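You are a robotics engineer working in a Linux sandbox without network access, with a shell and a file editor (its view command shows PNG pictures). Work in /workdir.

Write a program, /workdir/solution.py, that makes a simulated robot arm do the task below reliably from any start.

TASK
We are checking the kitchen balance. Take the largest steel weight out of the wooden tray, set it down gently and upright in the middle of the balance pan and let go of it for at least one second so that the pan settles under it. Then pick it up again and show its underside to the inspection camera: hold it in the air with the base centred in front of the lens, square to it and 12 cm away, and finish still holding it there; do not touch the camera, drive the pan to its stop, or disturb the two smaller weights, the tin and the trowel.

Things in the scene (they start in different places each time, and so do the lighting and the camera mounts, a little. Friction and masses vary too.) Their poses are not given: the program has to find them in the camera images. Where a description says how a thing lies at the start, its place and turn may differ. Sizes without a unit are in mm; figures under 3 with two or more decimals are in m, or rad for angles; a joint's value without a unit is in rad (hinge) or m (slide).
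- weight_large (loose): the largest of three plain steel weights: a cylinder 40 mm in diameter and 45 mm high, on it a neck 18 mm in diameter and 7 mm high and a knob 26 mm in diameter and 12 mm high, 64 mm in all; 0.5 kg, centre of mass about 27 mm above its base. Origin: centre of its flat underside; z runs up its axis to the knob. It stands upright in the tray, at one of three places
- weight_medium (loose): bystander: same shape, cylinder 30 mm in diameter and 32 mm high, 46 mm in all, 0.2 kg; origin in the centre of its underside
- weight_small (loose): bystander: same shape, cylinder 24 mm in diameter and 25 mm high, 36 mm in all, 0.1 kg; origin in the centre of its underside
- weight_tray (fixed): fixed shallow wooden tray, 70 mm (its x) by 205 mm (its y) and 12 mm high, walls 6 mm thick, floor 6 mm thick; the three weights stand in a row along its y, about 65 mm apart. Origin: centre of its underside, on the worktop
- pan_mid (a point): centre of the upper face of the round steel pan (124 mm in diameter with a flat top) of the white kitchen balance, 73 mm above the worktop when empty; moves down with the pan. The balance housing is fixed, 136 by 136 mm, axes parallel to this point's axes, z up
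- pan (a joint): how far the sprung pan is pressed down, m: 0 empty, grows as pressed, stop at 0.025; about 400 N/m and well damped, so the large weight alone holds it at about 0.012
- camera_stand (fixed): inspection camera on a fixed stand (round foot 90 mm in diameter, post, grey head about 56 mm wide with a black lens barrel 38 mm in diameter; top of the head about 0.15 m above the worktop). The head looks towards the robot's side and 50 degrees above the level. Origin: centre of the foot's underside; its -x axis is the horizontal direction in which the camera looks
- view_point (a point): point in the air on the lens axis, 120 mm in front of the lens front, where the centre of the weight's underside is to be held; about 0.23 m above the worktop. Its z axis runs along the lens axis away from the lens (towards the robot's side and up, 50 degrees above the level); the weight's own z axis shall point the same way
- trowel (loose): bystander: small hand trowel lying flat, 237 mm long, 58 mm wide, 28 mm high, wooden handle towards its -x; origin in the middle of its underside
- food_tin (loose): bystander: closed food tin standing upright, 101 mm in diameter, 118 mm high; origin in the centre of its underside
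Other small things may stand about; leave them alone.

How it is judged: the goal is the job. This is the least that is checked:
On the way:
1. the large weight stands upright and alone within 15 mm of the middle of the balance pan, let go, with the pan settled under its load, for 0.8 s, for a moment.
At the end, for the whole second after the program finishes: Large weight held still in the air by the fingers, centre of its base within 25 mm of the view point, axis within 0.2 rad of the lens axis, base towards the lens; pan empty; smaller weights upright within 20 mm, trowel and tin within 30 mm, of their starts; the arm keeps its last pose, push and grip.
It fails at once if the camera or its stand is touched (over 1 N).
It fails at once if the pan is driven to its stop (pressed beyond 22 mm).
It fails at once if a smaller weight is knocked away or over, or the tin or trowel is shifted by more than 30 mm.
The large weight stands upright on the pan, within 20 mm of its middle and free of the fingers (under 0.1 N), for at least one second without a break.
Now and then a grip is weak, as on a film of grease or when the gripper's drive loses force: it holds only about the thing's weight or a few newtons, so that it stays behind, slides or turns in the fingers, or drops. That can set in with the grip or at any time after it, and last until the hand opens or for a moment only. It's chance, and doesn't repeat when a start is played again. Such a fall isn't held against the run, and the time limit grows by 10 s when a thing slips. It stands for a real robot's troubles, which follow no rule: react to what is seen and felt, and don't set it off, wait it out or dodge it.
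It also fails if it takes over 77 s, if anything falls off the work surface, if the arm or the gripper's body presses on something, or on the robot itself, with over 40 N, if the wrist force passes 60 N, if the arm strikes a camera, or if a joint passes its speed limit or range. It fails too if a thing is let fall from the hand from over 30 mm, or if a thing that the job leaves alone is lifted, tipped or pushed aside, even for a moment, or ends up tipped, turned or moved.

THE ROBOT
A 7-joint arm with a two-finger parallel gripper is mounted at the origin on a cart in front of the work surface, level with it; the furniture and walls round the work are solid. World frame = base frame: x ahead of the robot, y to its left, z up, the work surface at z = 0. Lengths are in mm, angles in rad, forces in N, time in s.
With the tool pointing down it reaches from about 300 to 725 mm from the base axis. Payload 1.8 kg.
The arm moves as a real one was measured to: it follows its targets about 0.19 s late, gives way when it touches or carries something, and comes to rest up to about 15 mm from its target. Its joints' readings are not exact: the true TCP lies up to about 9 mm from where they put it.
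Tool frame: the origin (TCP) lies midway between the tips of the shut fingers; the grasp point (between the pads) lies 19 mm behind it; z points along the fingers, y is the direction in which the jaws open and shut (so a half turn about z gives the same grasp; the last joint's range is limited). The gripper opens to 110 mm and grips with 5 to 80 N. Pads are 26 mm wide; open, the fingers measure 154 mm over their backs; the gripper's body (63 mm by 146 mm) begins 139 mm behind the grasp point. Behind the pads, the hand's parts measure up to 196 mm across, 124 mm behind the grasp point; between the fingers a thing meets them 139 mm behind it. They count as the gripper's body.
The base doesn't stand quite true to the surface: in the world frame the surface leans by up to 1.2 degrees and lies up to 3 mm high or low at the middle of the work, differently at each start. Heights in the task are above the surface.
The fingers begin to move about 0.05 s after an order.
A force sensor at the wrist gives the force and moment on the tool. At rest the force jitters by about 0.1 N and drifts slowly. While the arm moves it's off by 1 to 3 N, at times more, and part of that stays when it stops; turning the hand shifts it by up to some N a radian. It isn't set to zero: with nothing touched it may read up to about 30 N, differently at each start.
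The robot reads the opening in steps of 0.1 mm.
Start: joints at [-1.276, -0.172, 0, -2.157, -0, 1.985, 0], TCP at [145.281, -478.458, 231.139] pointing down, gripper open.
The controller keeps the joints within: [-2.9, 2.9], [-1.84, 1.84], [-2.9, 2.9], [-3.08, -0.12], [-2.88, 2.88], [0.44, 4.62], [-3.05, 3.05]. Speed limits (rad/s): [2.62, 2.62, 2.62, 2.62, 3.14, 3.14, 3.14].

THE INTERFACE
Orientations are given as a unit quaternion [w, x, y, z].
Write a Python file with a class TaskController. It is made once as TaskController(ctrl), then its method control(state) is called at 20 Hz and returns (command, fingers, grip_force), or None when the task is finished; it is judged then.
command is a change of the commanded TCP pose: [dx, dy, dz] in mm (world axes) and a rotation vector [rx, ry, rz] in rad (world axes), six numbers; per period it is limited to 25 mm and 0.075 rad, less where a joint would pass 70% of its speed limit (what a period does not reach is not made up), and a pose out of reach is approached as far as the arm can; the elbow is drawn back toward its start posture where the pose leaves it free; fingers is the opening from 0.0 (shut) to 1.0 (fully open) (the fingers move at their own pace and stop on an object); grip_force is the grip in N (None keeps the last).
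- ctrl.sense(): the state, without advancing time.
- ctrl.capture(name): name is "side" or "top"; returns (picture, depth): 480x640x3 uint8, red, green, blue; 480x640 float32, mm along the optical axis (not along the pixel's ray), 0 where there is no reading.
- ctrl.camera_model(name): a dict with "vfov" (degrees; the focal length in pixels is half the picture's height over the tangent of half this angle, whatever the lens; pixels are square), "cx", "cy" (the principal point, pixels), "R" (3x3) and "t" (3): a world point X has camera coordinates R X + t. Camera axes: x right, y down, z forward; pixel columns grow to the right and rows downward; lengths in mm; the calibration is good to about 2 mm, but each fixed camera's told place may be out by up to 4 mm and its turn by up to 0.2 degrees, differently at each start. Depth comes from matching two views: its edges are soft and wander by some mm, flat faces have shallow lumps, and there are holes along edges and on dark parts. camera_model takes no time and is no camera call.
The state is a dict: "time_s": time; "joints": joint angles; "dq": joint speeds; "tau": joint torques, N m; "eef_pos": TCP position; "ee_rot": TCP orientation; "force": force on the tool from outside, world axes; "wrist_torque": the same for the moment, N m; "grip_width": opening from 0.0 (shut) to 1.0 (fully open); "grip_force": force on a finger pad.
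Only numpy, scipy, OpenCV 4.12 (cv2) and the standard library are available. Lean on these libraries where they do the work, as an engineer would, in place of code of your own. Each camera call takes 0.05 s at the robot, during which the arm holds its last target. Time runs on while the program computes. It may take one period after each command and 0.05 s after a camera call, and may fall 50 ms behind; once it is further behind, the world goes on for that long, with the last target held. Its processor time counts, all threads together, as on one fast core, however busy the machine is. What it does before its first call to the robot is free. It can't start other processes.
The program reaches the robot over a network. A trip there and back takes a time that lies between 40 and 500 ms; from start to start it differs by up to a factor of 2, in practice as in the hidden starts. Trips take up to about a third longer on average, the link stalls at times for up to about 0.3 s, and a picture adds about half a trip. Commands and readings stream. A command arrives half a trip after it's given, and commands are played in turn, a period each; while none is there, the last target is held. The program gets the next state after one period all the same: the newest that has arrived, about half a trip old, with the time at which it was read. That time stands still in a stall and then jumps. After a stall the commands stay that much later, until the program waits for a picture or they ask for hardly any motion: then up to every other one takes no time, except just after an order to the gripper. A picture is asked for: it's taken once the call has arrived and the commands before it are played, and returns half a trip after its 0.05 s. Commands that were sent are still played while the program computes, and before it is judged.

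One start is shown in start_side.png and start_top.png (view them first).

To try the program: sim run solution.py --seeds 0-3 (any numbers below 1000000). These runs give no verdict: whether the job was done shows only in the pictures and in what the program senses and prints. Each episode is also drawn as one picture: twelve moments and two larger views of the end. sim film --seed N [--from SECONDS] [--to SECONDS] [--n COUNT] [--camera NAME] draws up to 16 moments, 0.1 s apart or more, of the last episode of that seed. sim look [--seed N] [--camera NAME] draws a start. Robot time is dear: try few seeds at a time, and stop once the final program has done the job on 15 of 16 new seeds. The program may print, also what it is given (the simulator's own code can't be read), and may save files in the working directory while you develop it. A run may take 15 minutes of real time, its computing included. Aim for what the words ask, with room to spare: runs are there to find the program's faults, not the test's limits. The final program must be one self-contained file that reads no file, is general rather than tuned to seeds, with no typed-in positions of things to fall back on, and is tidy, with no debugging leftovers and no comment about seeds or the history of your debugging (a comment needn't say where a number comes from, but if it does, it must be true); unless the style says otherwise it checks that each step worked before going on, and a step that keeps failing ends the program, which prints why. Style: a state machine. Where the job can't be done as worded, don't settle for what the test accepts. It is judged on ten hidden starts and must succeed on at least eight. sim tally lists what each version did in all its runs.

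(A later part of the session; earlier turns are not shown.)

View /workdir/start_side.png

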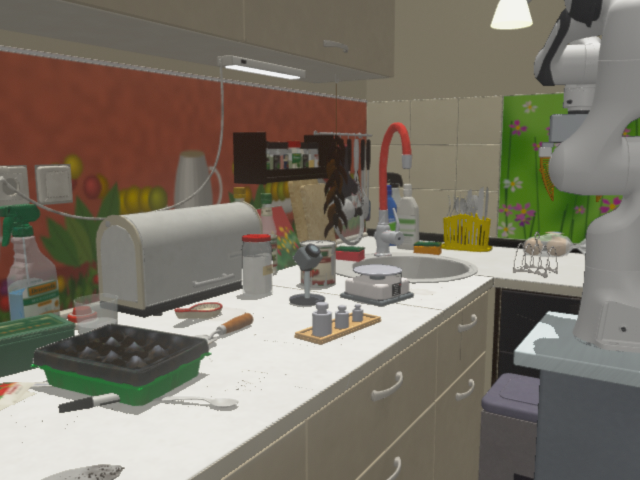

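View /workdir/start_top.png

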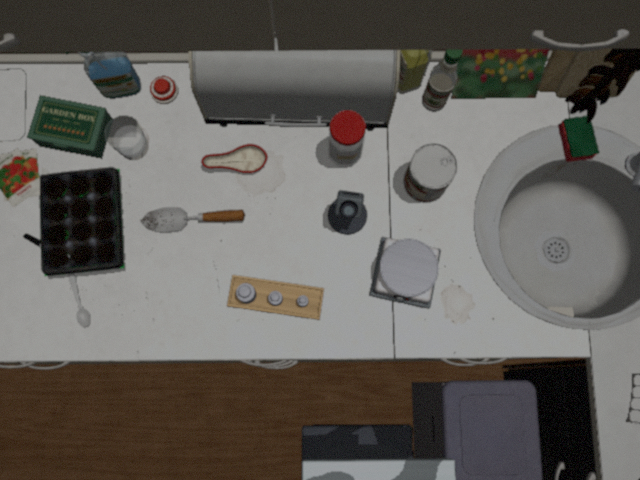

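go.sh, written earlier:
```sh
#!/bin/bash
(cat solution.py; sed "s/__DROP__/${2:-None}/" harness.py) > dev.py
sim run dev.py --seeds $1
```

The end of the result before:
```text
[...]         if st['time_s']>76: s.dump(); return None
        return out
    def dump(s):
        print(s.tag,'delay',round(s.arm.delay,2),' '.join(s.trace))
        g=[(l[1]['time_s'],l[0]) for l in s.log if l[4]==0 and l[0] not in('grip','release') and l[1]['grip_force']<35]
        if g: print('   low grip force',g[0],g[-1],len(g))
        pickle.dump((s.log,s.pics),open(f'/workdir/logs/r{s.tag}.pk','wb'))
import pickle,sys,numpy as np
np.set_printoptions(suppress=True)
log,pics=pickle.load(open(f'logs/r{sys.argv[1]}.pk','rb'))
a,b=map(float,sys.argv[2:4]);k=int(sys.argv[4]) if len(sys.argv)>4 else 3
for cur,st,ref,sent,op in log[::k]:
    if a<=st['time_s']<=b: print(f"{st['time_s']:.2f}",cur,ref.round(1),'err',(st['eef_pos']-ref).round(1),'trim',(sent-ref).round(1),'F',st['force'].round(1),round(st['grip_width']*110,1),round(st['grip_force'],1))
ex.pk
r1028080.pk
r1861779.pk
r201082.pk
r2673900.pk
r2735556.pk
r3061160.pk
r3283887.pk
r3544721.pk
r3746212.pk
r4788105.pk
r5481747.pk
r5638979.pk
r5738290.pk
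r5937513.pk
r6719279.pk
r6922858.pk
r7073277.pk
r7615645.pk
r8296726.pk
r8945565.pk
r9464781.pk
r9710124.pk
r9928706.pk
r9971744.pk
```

```bash
cd /workdir && ./go.sh 108 && python3 - <<'EOF'
import pickle,glob,os,numpy as np
f=max(glob.glob('logs/r*.pk'),key=os.path.getmtime)
log,_=pickle.load(open(f,'rb'))
prev=None;n=0
for cur,st,ref,sent,op in log:
    if cur!=prev: n=0
    n+=1; prev=cur
    if cur in('grip','regrip') and n>8 or cur=='lift' and n<22:
        print(f"{st['time_s']:.2f}",cur,round(st['grip_width']*110,1),round(st['grip_force'],1),st['force'].round(1),round(st['eef_pos'][2],1))
EOF
```

```text
seed 108: ran (35.51 s, 1.08 s of it while the program computed)
  peaks (forces smoothed over 0.04 s; joint_speed as a share of its limit): {'wrist_N': 5.9, 'joint_speed': 0.4}
  printed:
       hold lift [-0.9 -0.  10.9] [-0.  0. -1.] off [-5.7 -0.4 -1.4]
       hold carry [-0.9 -0.  10.9] [-0.  0. -1.] off [-4.7  0.2 -1.9]
     21.6 s  weighed: 5.4 mm from the middle, pan down by 12.7 mm
       hold lift [-1.1 -0.   9.6] [-0.01 -0.   -1.  ] off [-4.4  0.3 -1.9]
       hold inspect [-1.  -0.  10.1] [-0.01 -0.   -1.  ] off [-5.   0.2 -3.6]
     34.0 s  showing the base: 3.4 mm from the view point, 0.03 rad off the axis
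    9153646 delay 0.38 survey@0.0 calibrate@0.9 approach@5.3 grip@10.0 lift@10.6 carry@12.7 set_down@15.3 release@17.9 locate@19.5 approach@21.6 grip@26.4 lift@27.1 show@28.7 inspect@33.7
seed 108 drawn, picture: /workdir/pics/film_49_108.png
1 run
10.40 grip 41.9 0.0 [ 10.9   8.  -14.1] 19.4
10.45 grip 37.2 44.9 [ 10.6   7.8 -12.9] 19.5
10.49 grip 37.2 44.9 [ 10.4   7.3 -12.9] 19.5
10.53 grip 37.2 44.9 [ 10.1   7.4 -13.3] 19.4
10.57 lift 37.2 44.9 [ 10.2   7.4 -12.9] 19.4
10.62 lift 37.2 44.9 [ 10.    7.5 -12.7] 19.4
10.70 lift 37.2 44.9 [ 10.1   7.5 -12.6] 19.4
10.74 lift 37.2 44.9 [ 10.1   7.3 -12.5] 19.4
10.79 lift 37.2 44.9 [  9.9   7.5 -12.2] 19.4
10.83 lift 37.2 44.9 [  9.9   7.5 -12.3] 19.4
10.89 lift 37.2 44.9 [  9.8   7.6 -11.9] 19.4
10.94 lift 37.2 44.9 [ 10.    7.6 -12.2] 19.4
11.00 lift 37.2 44.9 [  9.8   7.4 -11.9] 19.4
11.03 lift 37.2 44.9 [  9.9   7.6 -12. ] 19.4
11.09 lift 37.2 44.9 [ 10.    7.6 -12.7] 19.4
11.12 lift 37.2 44.9 [ 10.1   7.7 -13.5] 19.5
11.19 lift 37.2 44.9 [ 10.8   7.8 -16.3] 19.5
11.25 lift 37.2 44.8 [ 10.8   8.  -18.9] 19.6
11.30 lift 37.2 44.8 [ 10.7   7.8 -20.1] 19.9
11.35 lift 37.2 44.8 [ 11.2   7.8 -20.1] 20.6
11.41 lift 37.2 44.8 [ 10.9   8.  -20.6] 22.7
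11.44 lift 37.2 44.8 [ 10.7   8.1 -20.4] 24.6
11.51 lift 37.2 44.8 [ 10.8   7.8 -20.3] 29.8
11.55 lift 37.2 44.8 [ 10.7   8.3 -20.4] 33.9
11.60 lift 37.2 44.8 [ 11.1   7.4 -19.9] 39.5
26.86 grip 37.1 44.9 [ 10.7   8.1 -14.7] 75.4
26.91 grip 37.1 44.9 [ 10.4   7.9 -14.3] 75.3
26.96 grip 37.1 44.9 [ 10.4   8.  -14.6] 75.4
27.01 grip 37.1 44.9 [ 10.5   7.7 -14.6] 75.4
27.06 lift 37.1 44.9 [ 10.4   7.9 -14.6] 75.4
27.10 lift 37.1 44.9 [ 10.3   7.8 -14.8] 75.4
27.15 lift 37.1 44.9 [ 10.3   8.  -14.6] 75.4
27.21 lift 37.1 44.9 [ 10.4   7.9 -14.5] 75.3
27.26 lift 37.1 44.9 [ 10.3   7.9 -14.5] 75.3
27.30 lift 37.1 44.9 [ 10.4   7.7 -14.5] 75.3
27.36 lift 37.1 44.9 [ 10.3   7.8 -14.5] 75.4
27.40 lift 37.1 44.9 [ 10.5   7.8 -14.7] 75.4
27.46 lift 37.1 44.9 [ 10.6   7.8 -14.5] 75.3
27.51 lift 37.1 44.9 [ 10.4   7.9 -14.6] 75.3
27.56 lift 37.1 44.9 [ 10.4   7.8 -14.7] 75.4
27.58 lift 37.1 44.9 [ 10.4   7.7 -15. ] 75.4
27.65 lift 37.1 44.9 [  9.9   7.9 -15.6] 75.8
27.69 lift 37.1 44.9 [  9.6   7.7 -16.4] 76.6
27.73 lift 37.1 44.9 [  9.8   8.  -17.4] 77.9
27.80 lift 37.1 44.9 [ 10.3   7.7 -19. ] 80.8
27.85 lift 37.1 44.9 [ 10.8   8.1 -20.2] 83.7
27.91 lift 37.1 44.9 [ 10.4   8.1 -20. ] 87.6
27.96 lift 37.1 44.9 [ 10.8   7.8 -19.7] 91.4
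28.01 lift 37.1 44.9 [ 10.8   7.9 -19.1] 95.3
28.04 lift 37.1 44.9 [ 10.6   7.6 -19.2] 97.9
```

```bash
cd /workdir && md5sum solution.py && sim run solution.py --seeds 112-115
```

```text
d1e2b61cd3705d5d2db96b49232929c9  solution.py
seed 112: ran (35.9 s, 1.22 s of it while the program computed)
  peaks (forces smoothed over 0.04 s; joint_speed as a share of its limit): {'wrist_N': 6.28, 'joint_speed': 0.43}
  printed:
     23.2 s  weighed: 4.1 mm from the middle, pan down by 12.2 mm
     34.4 s  showing the base: 4.2 mm from the view point, 0.03 rad off the axis
seed 113: ran (36.28 s, 1.17 s of it while the program computed)
  peaks (forces smoothed over 0.04 s; joint_speed as a share of its limit): {'wrist_N': 5.96, 'joint_speed': 0.48}
  printed:
     23.5 s  weighed: 7.5 mm from the middle, pan down by 10.6 mm
     34.9 s  showing the base: 3.8 mm from the view point, 0.03 rad off the axis
seed 114: ran (33.25 s, 1.11 s of it while the program computed)
  peaks (forces smoothed over 0.04 s; joint_speed as a share of its limit): {'wrist_N': 5.91, 'joint_speed': 0.45}
  printed:
     20.2 s  weighed: 2.7 mm from the middle, pan down by 10.6 mm
     31.9 s  showing the base: 3.3 mm from the view point, 0.03 rad off the axis
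seed 115: ran (44.46 s, 1.37 s of it while the program computed)
  peaks (forces smoothed over 0.04 s; joint_speed as a share of its limit): {'wrist_N': 6.0, 'joint_speed': 0.46}
  printed:
     20.6 s  weighed: 4.5 mm from the middle, pan down by 11.5 mm
     26.6 s  the grip feels weak
     43.0 s  showing the base: 5.4 mm from the view point, 0.03 rad off the axis
seed 112 drawn, picture: /workdir/pics/film_53_112.png
seed 113 drawn, picture: /workdir/pics/film_53_113.png
seed 114 drawn, picture: /workdir/pics/film_53_114.png
seed 115 drawn, picture: /workdir/pics/film_53_115.png
4 run
```

View /workdir/pics/film_53_112.png

View /workdir/pics/film_53_113.png

View /workdir/pics/film_53_114.png

View /workdir/pics/film_53_115.png

```bash
cd /workdir && sim film --seed 115 --from 26 --to 32 --n 16; sim tally
```

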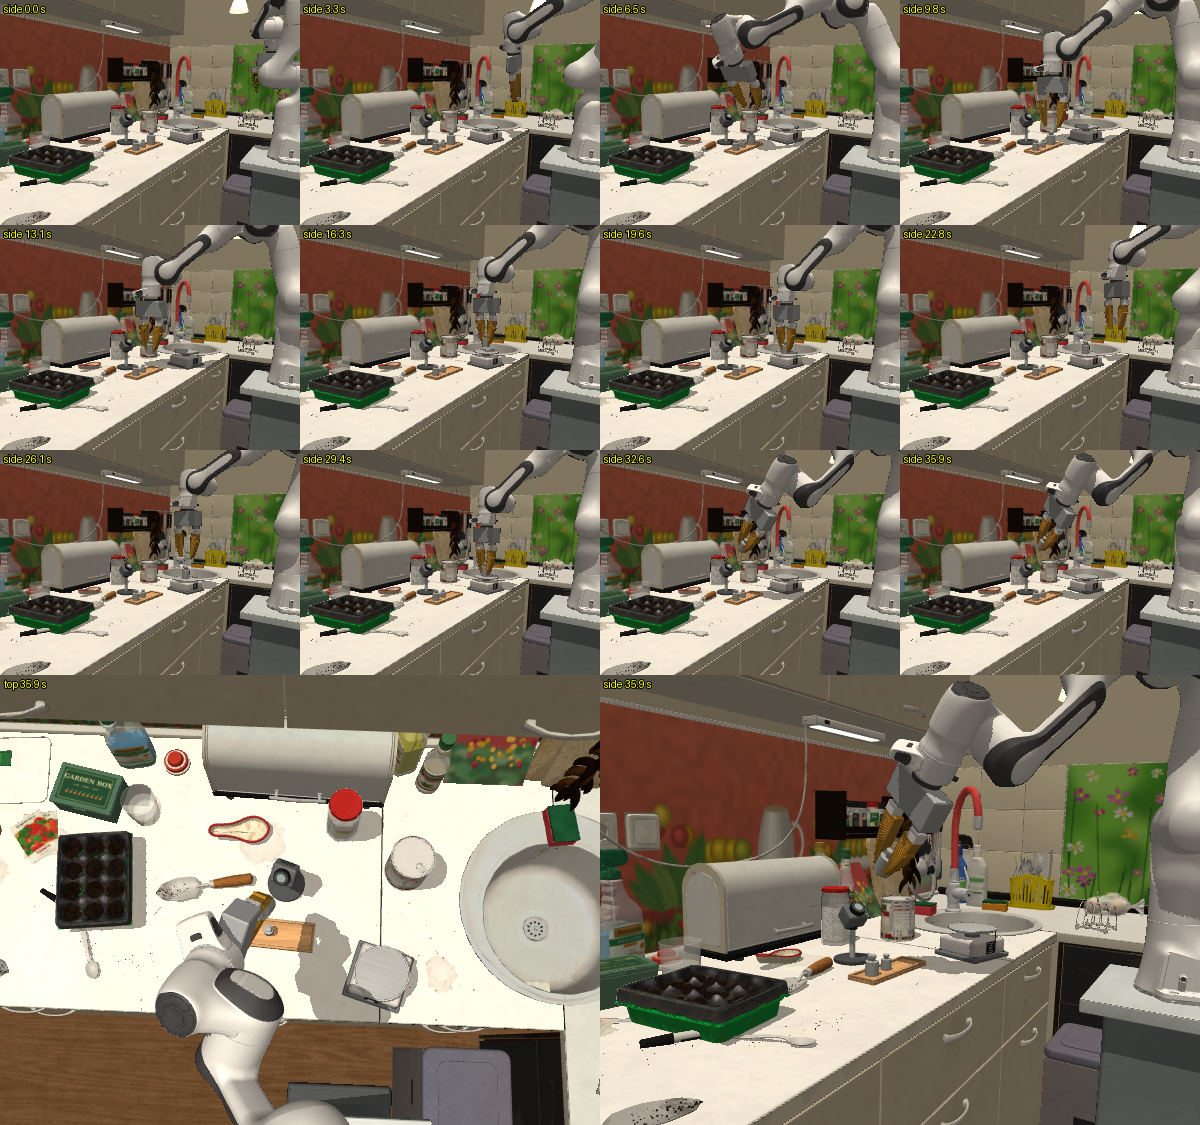

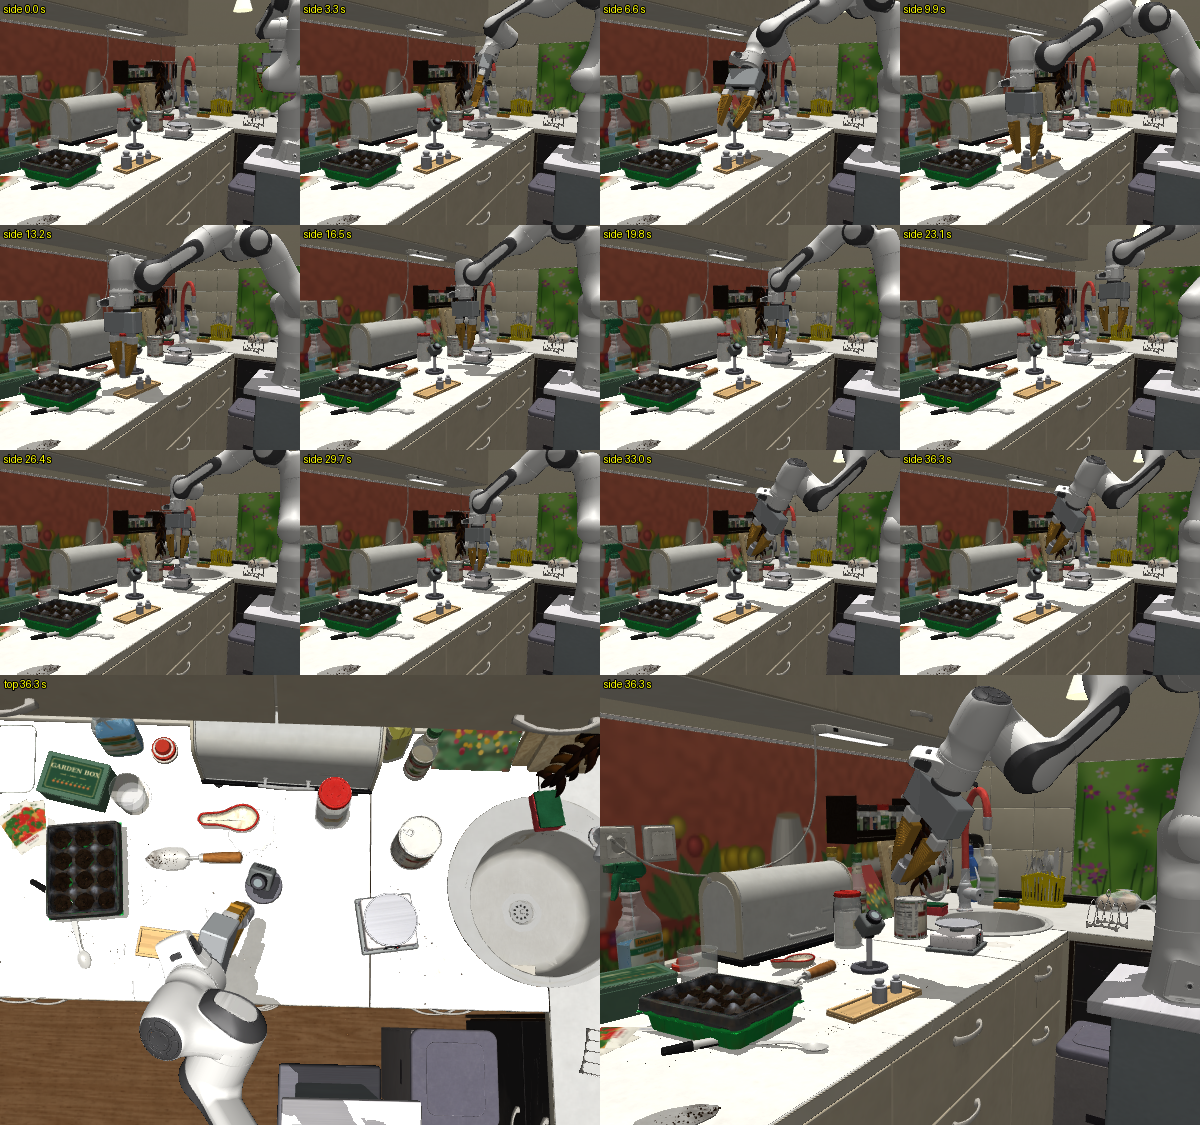

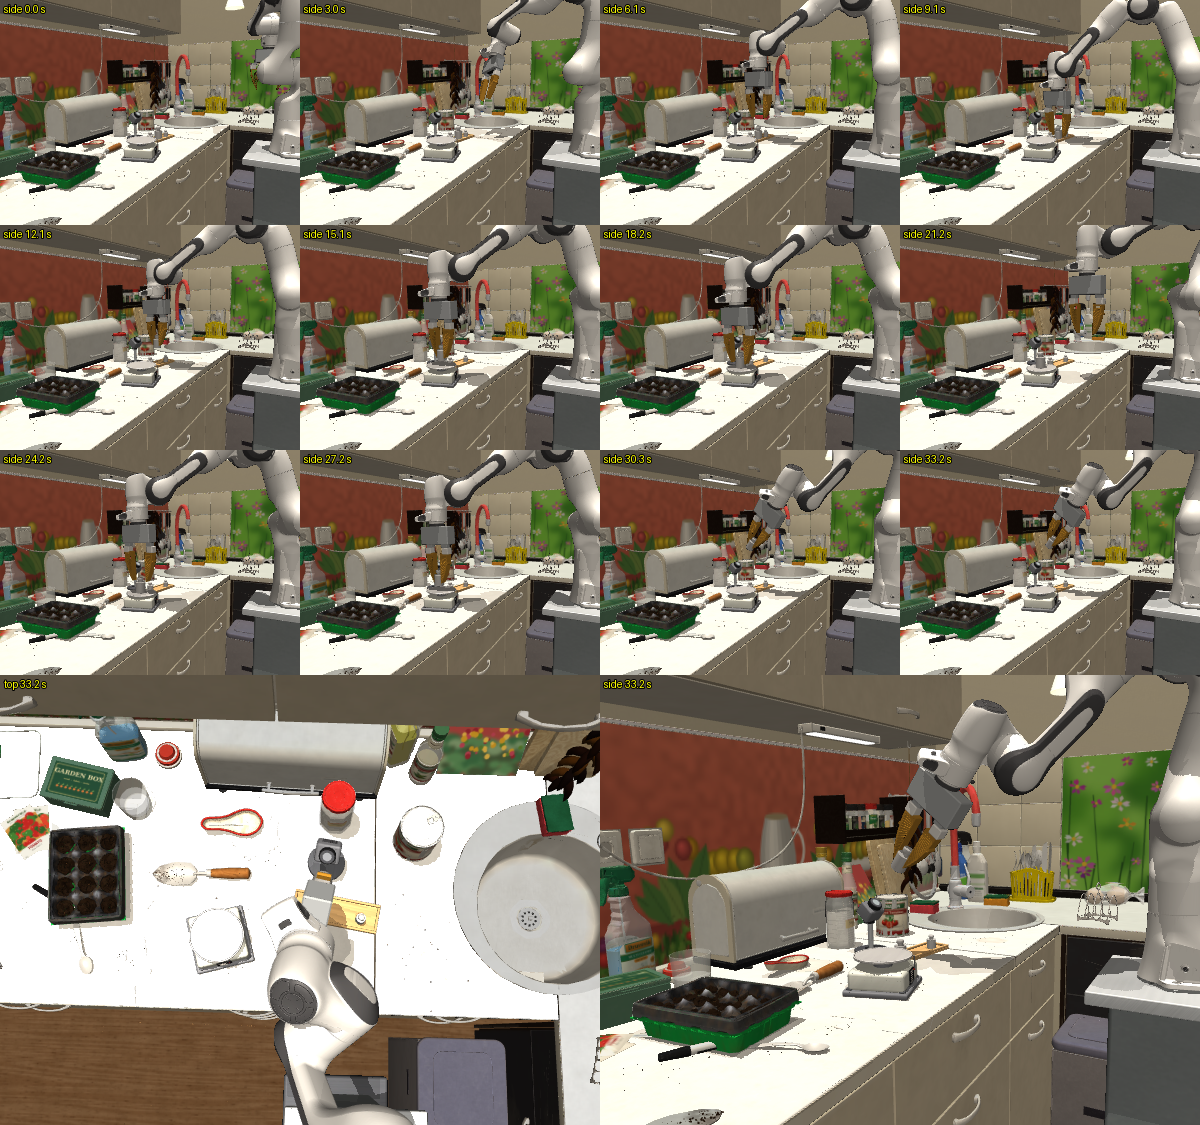

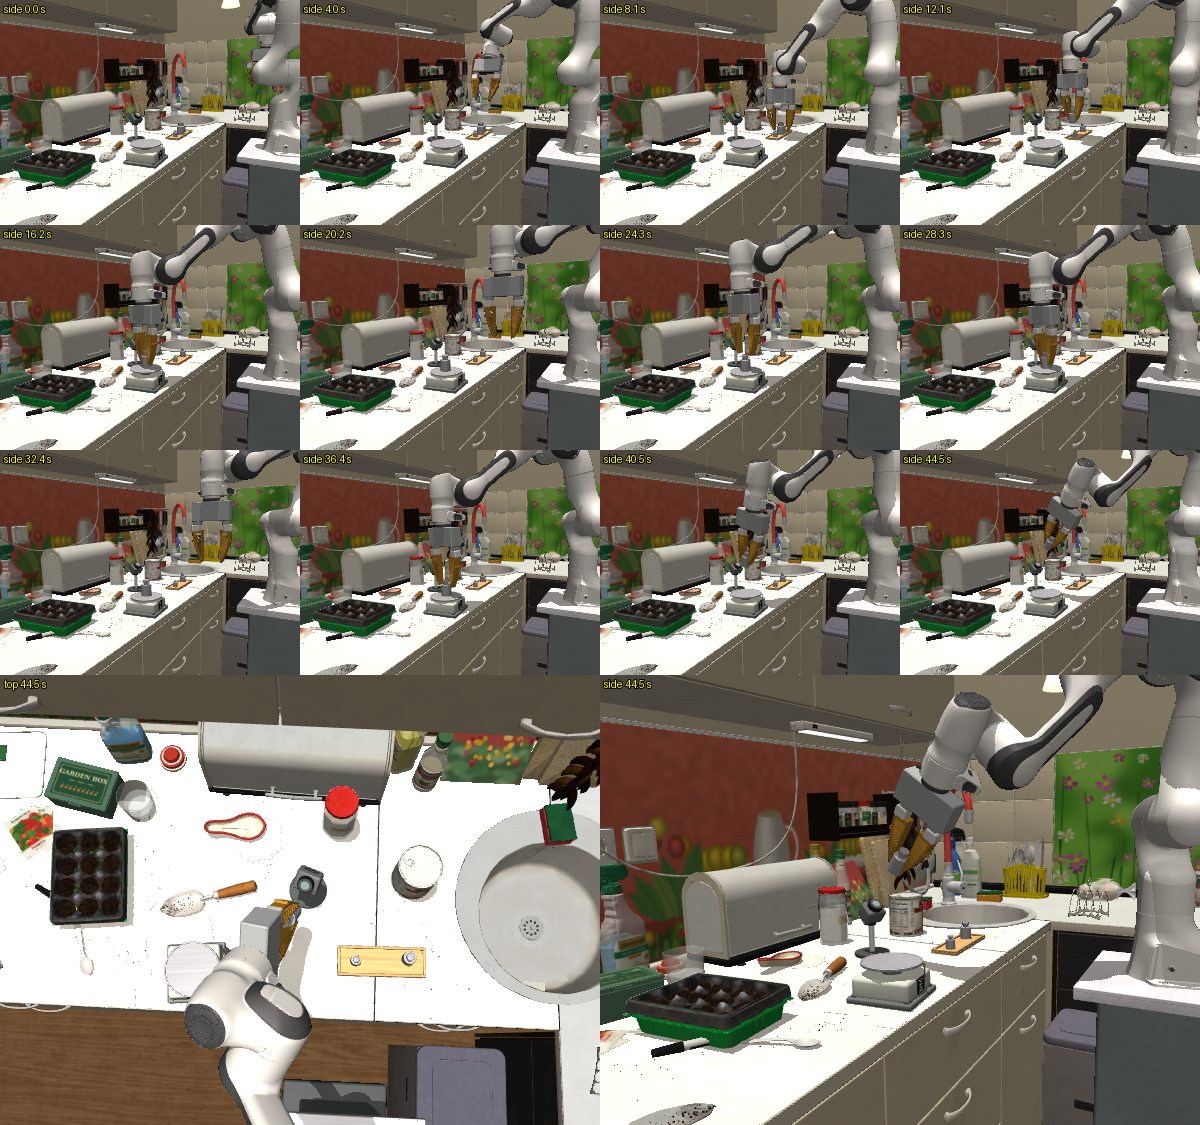

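```text
picture: /workdir/pics/part_1_115.png
versions 1-6: 21 runs
version 7, dev.py: 1 runs, on seeds 6; peak wrist force 6 N, highest fall 0 mm, largest shift of a thing to be left alone 0 mm
version 8, dev.py: 1 runs, on seeds 8; peak wrist force 6 N, highest fall 18 mm, largest shift of a thing to be left alone 0 mm
version 9, dev.py: 2 runs, on seeds 9-10; peak wrist force 8 N, highest fall 168 mm, largest shift of a thing to be left alone 0 mm
version 10, dev.py: 1 runs, on seeds 10; peak wrist force 6 N, highest fall 137 mm, largest shift of a thing to be left alone 0 mm
version 11, dev.py: 2 runs, on seeds 11-12; peak wrist force 6 N, highest fall 72 mm, largest shift of a thing to be left alone 0 mm
version 12, dev.py: 1 runs, on seeds 11; peak wrist force 6 N, highest fall 73 mm, largest shift of a thing to be left alone 0 mm
version 13, dev.py: 4 runs, on seeds 13-16; peak wrist force 6 N, highest fall 0 mm, largest shift of a thing to be left alone 0 mm
version 14, dev.py: 1 runs, on seeds 17; peak wrist force 6 N, highest fall 0 mm, largest shift of a thing to be left alone 0 mm
version 15, dev.py: 1 runs, on seeds 18; peak wrist force 6 N, highest fall 0 mm, largest shift of a thing to be left alone 0 mm
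version 16, dev.py: 1 runs, on seeds 19; peak wrist force 6 N, highest fall 0 mm, largest shift of a thing to be left alone 0 mm
version 17, solution.py as it stands: 16 runs, on seeds 100-115; peak wrist force 6 N, highest fall 0 mm, largest shift of a thing to be left alone 0 mm
version 18, dev.py: 1 runs, on seeds 108; peak wrist force 6 N, highest fall 0 mm, largest shift of a thing to be left alone 0 mm
```

View /workdir/pics/part_1_115.png

```bash
cd /workdir && md5sum solution.py; grep -nE "open\(|pickle|seed|import " solution.py
```

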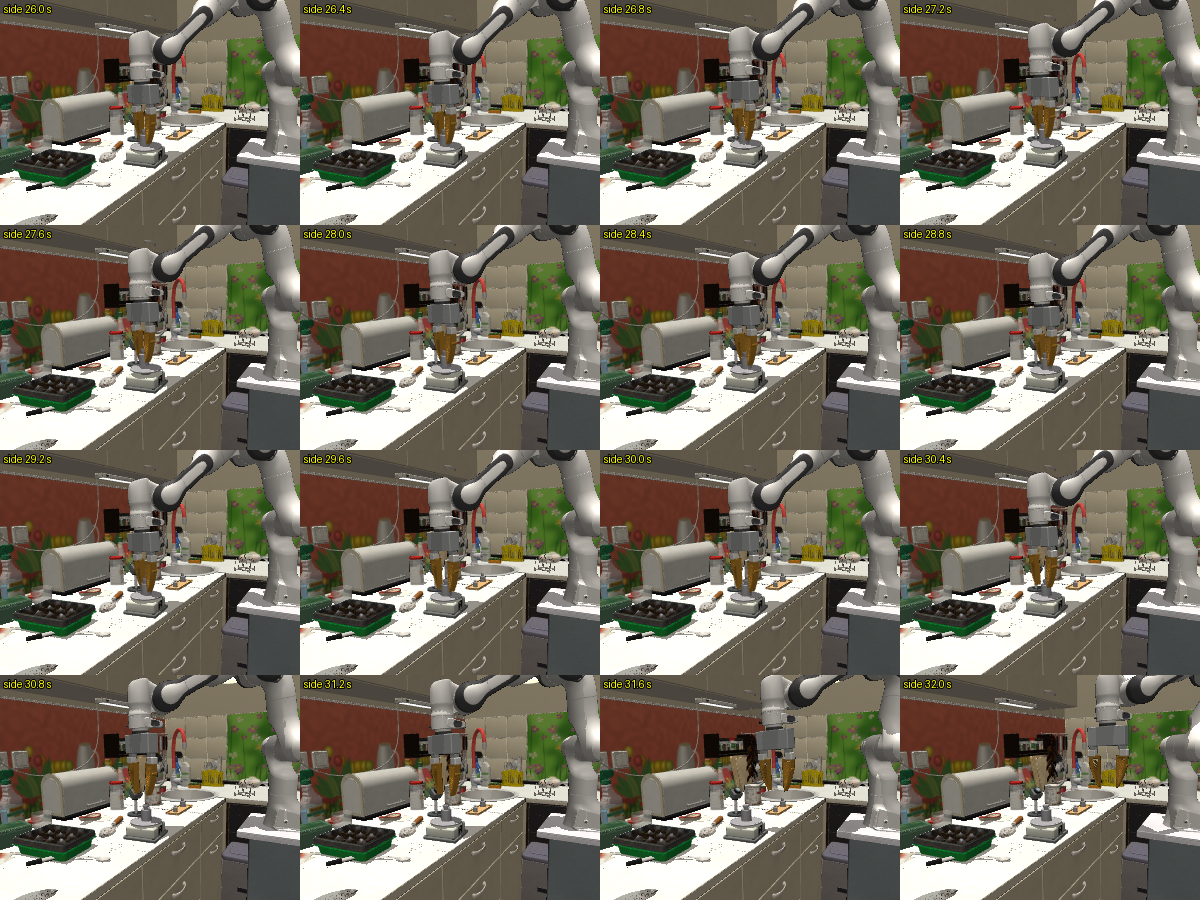

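```text
d1e2b61cd3705d5d2db96b49232929c9  solution.py
7:from collections import Counter, deque
8:from dataclasses import dataclass
9:from enum import Enum, auto
11:import cv2
12:import numpy as np
13:from scipy import ndimage
14:from scipy.spatial import ConvexHull, cKDTree
15:from scipy.spatial.transform import Rotation
```

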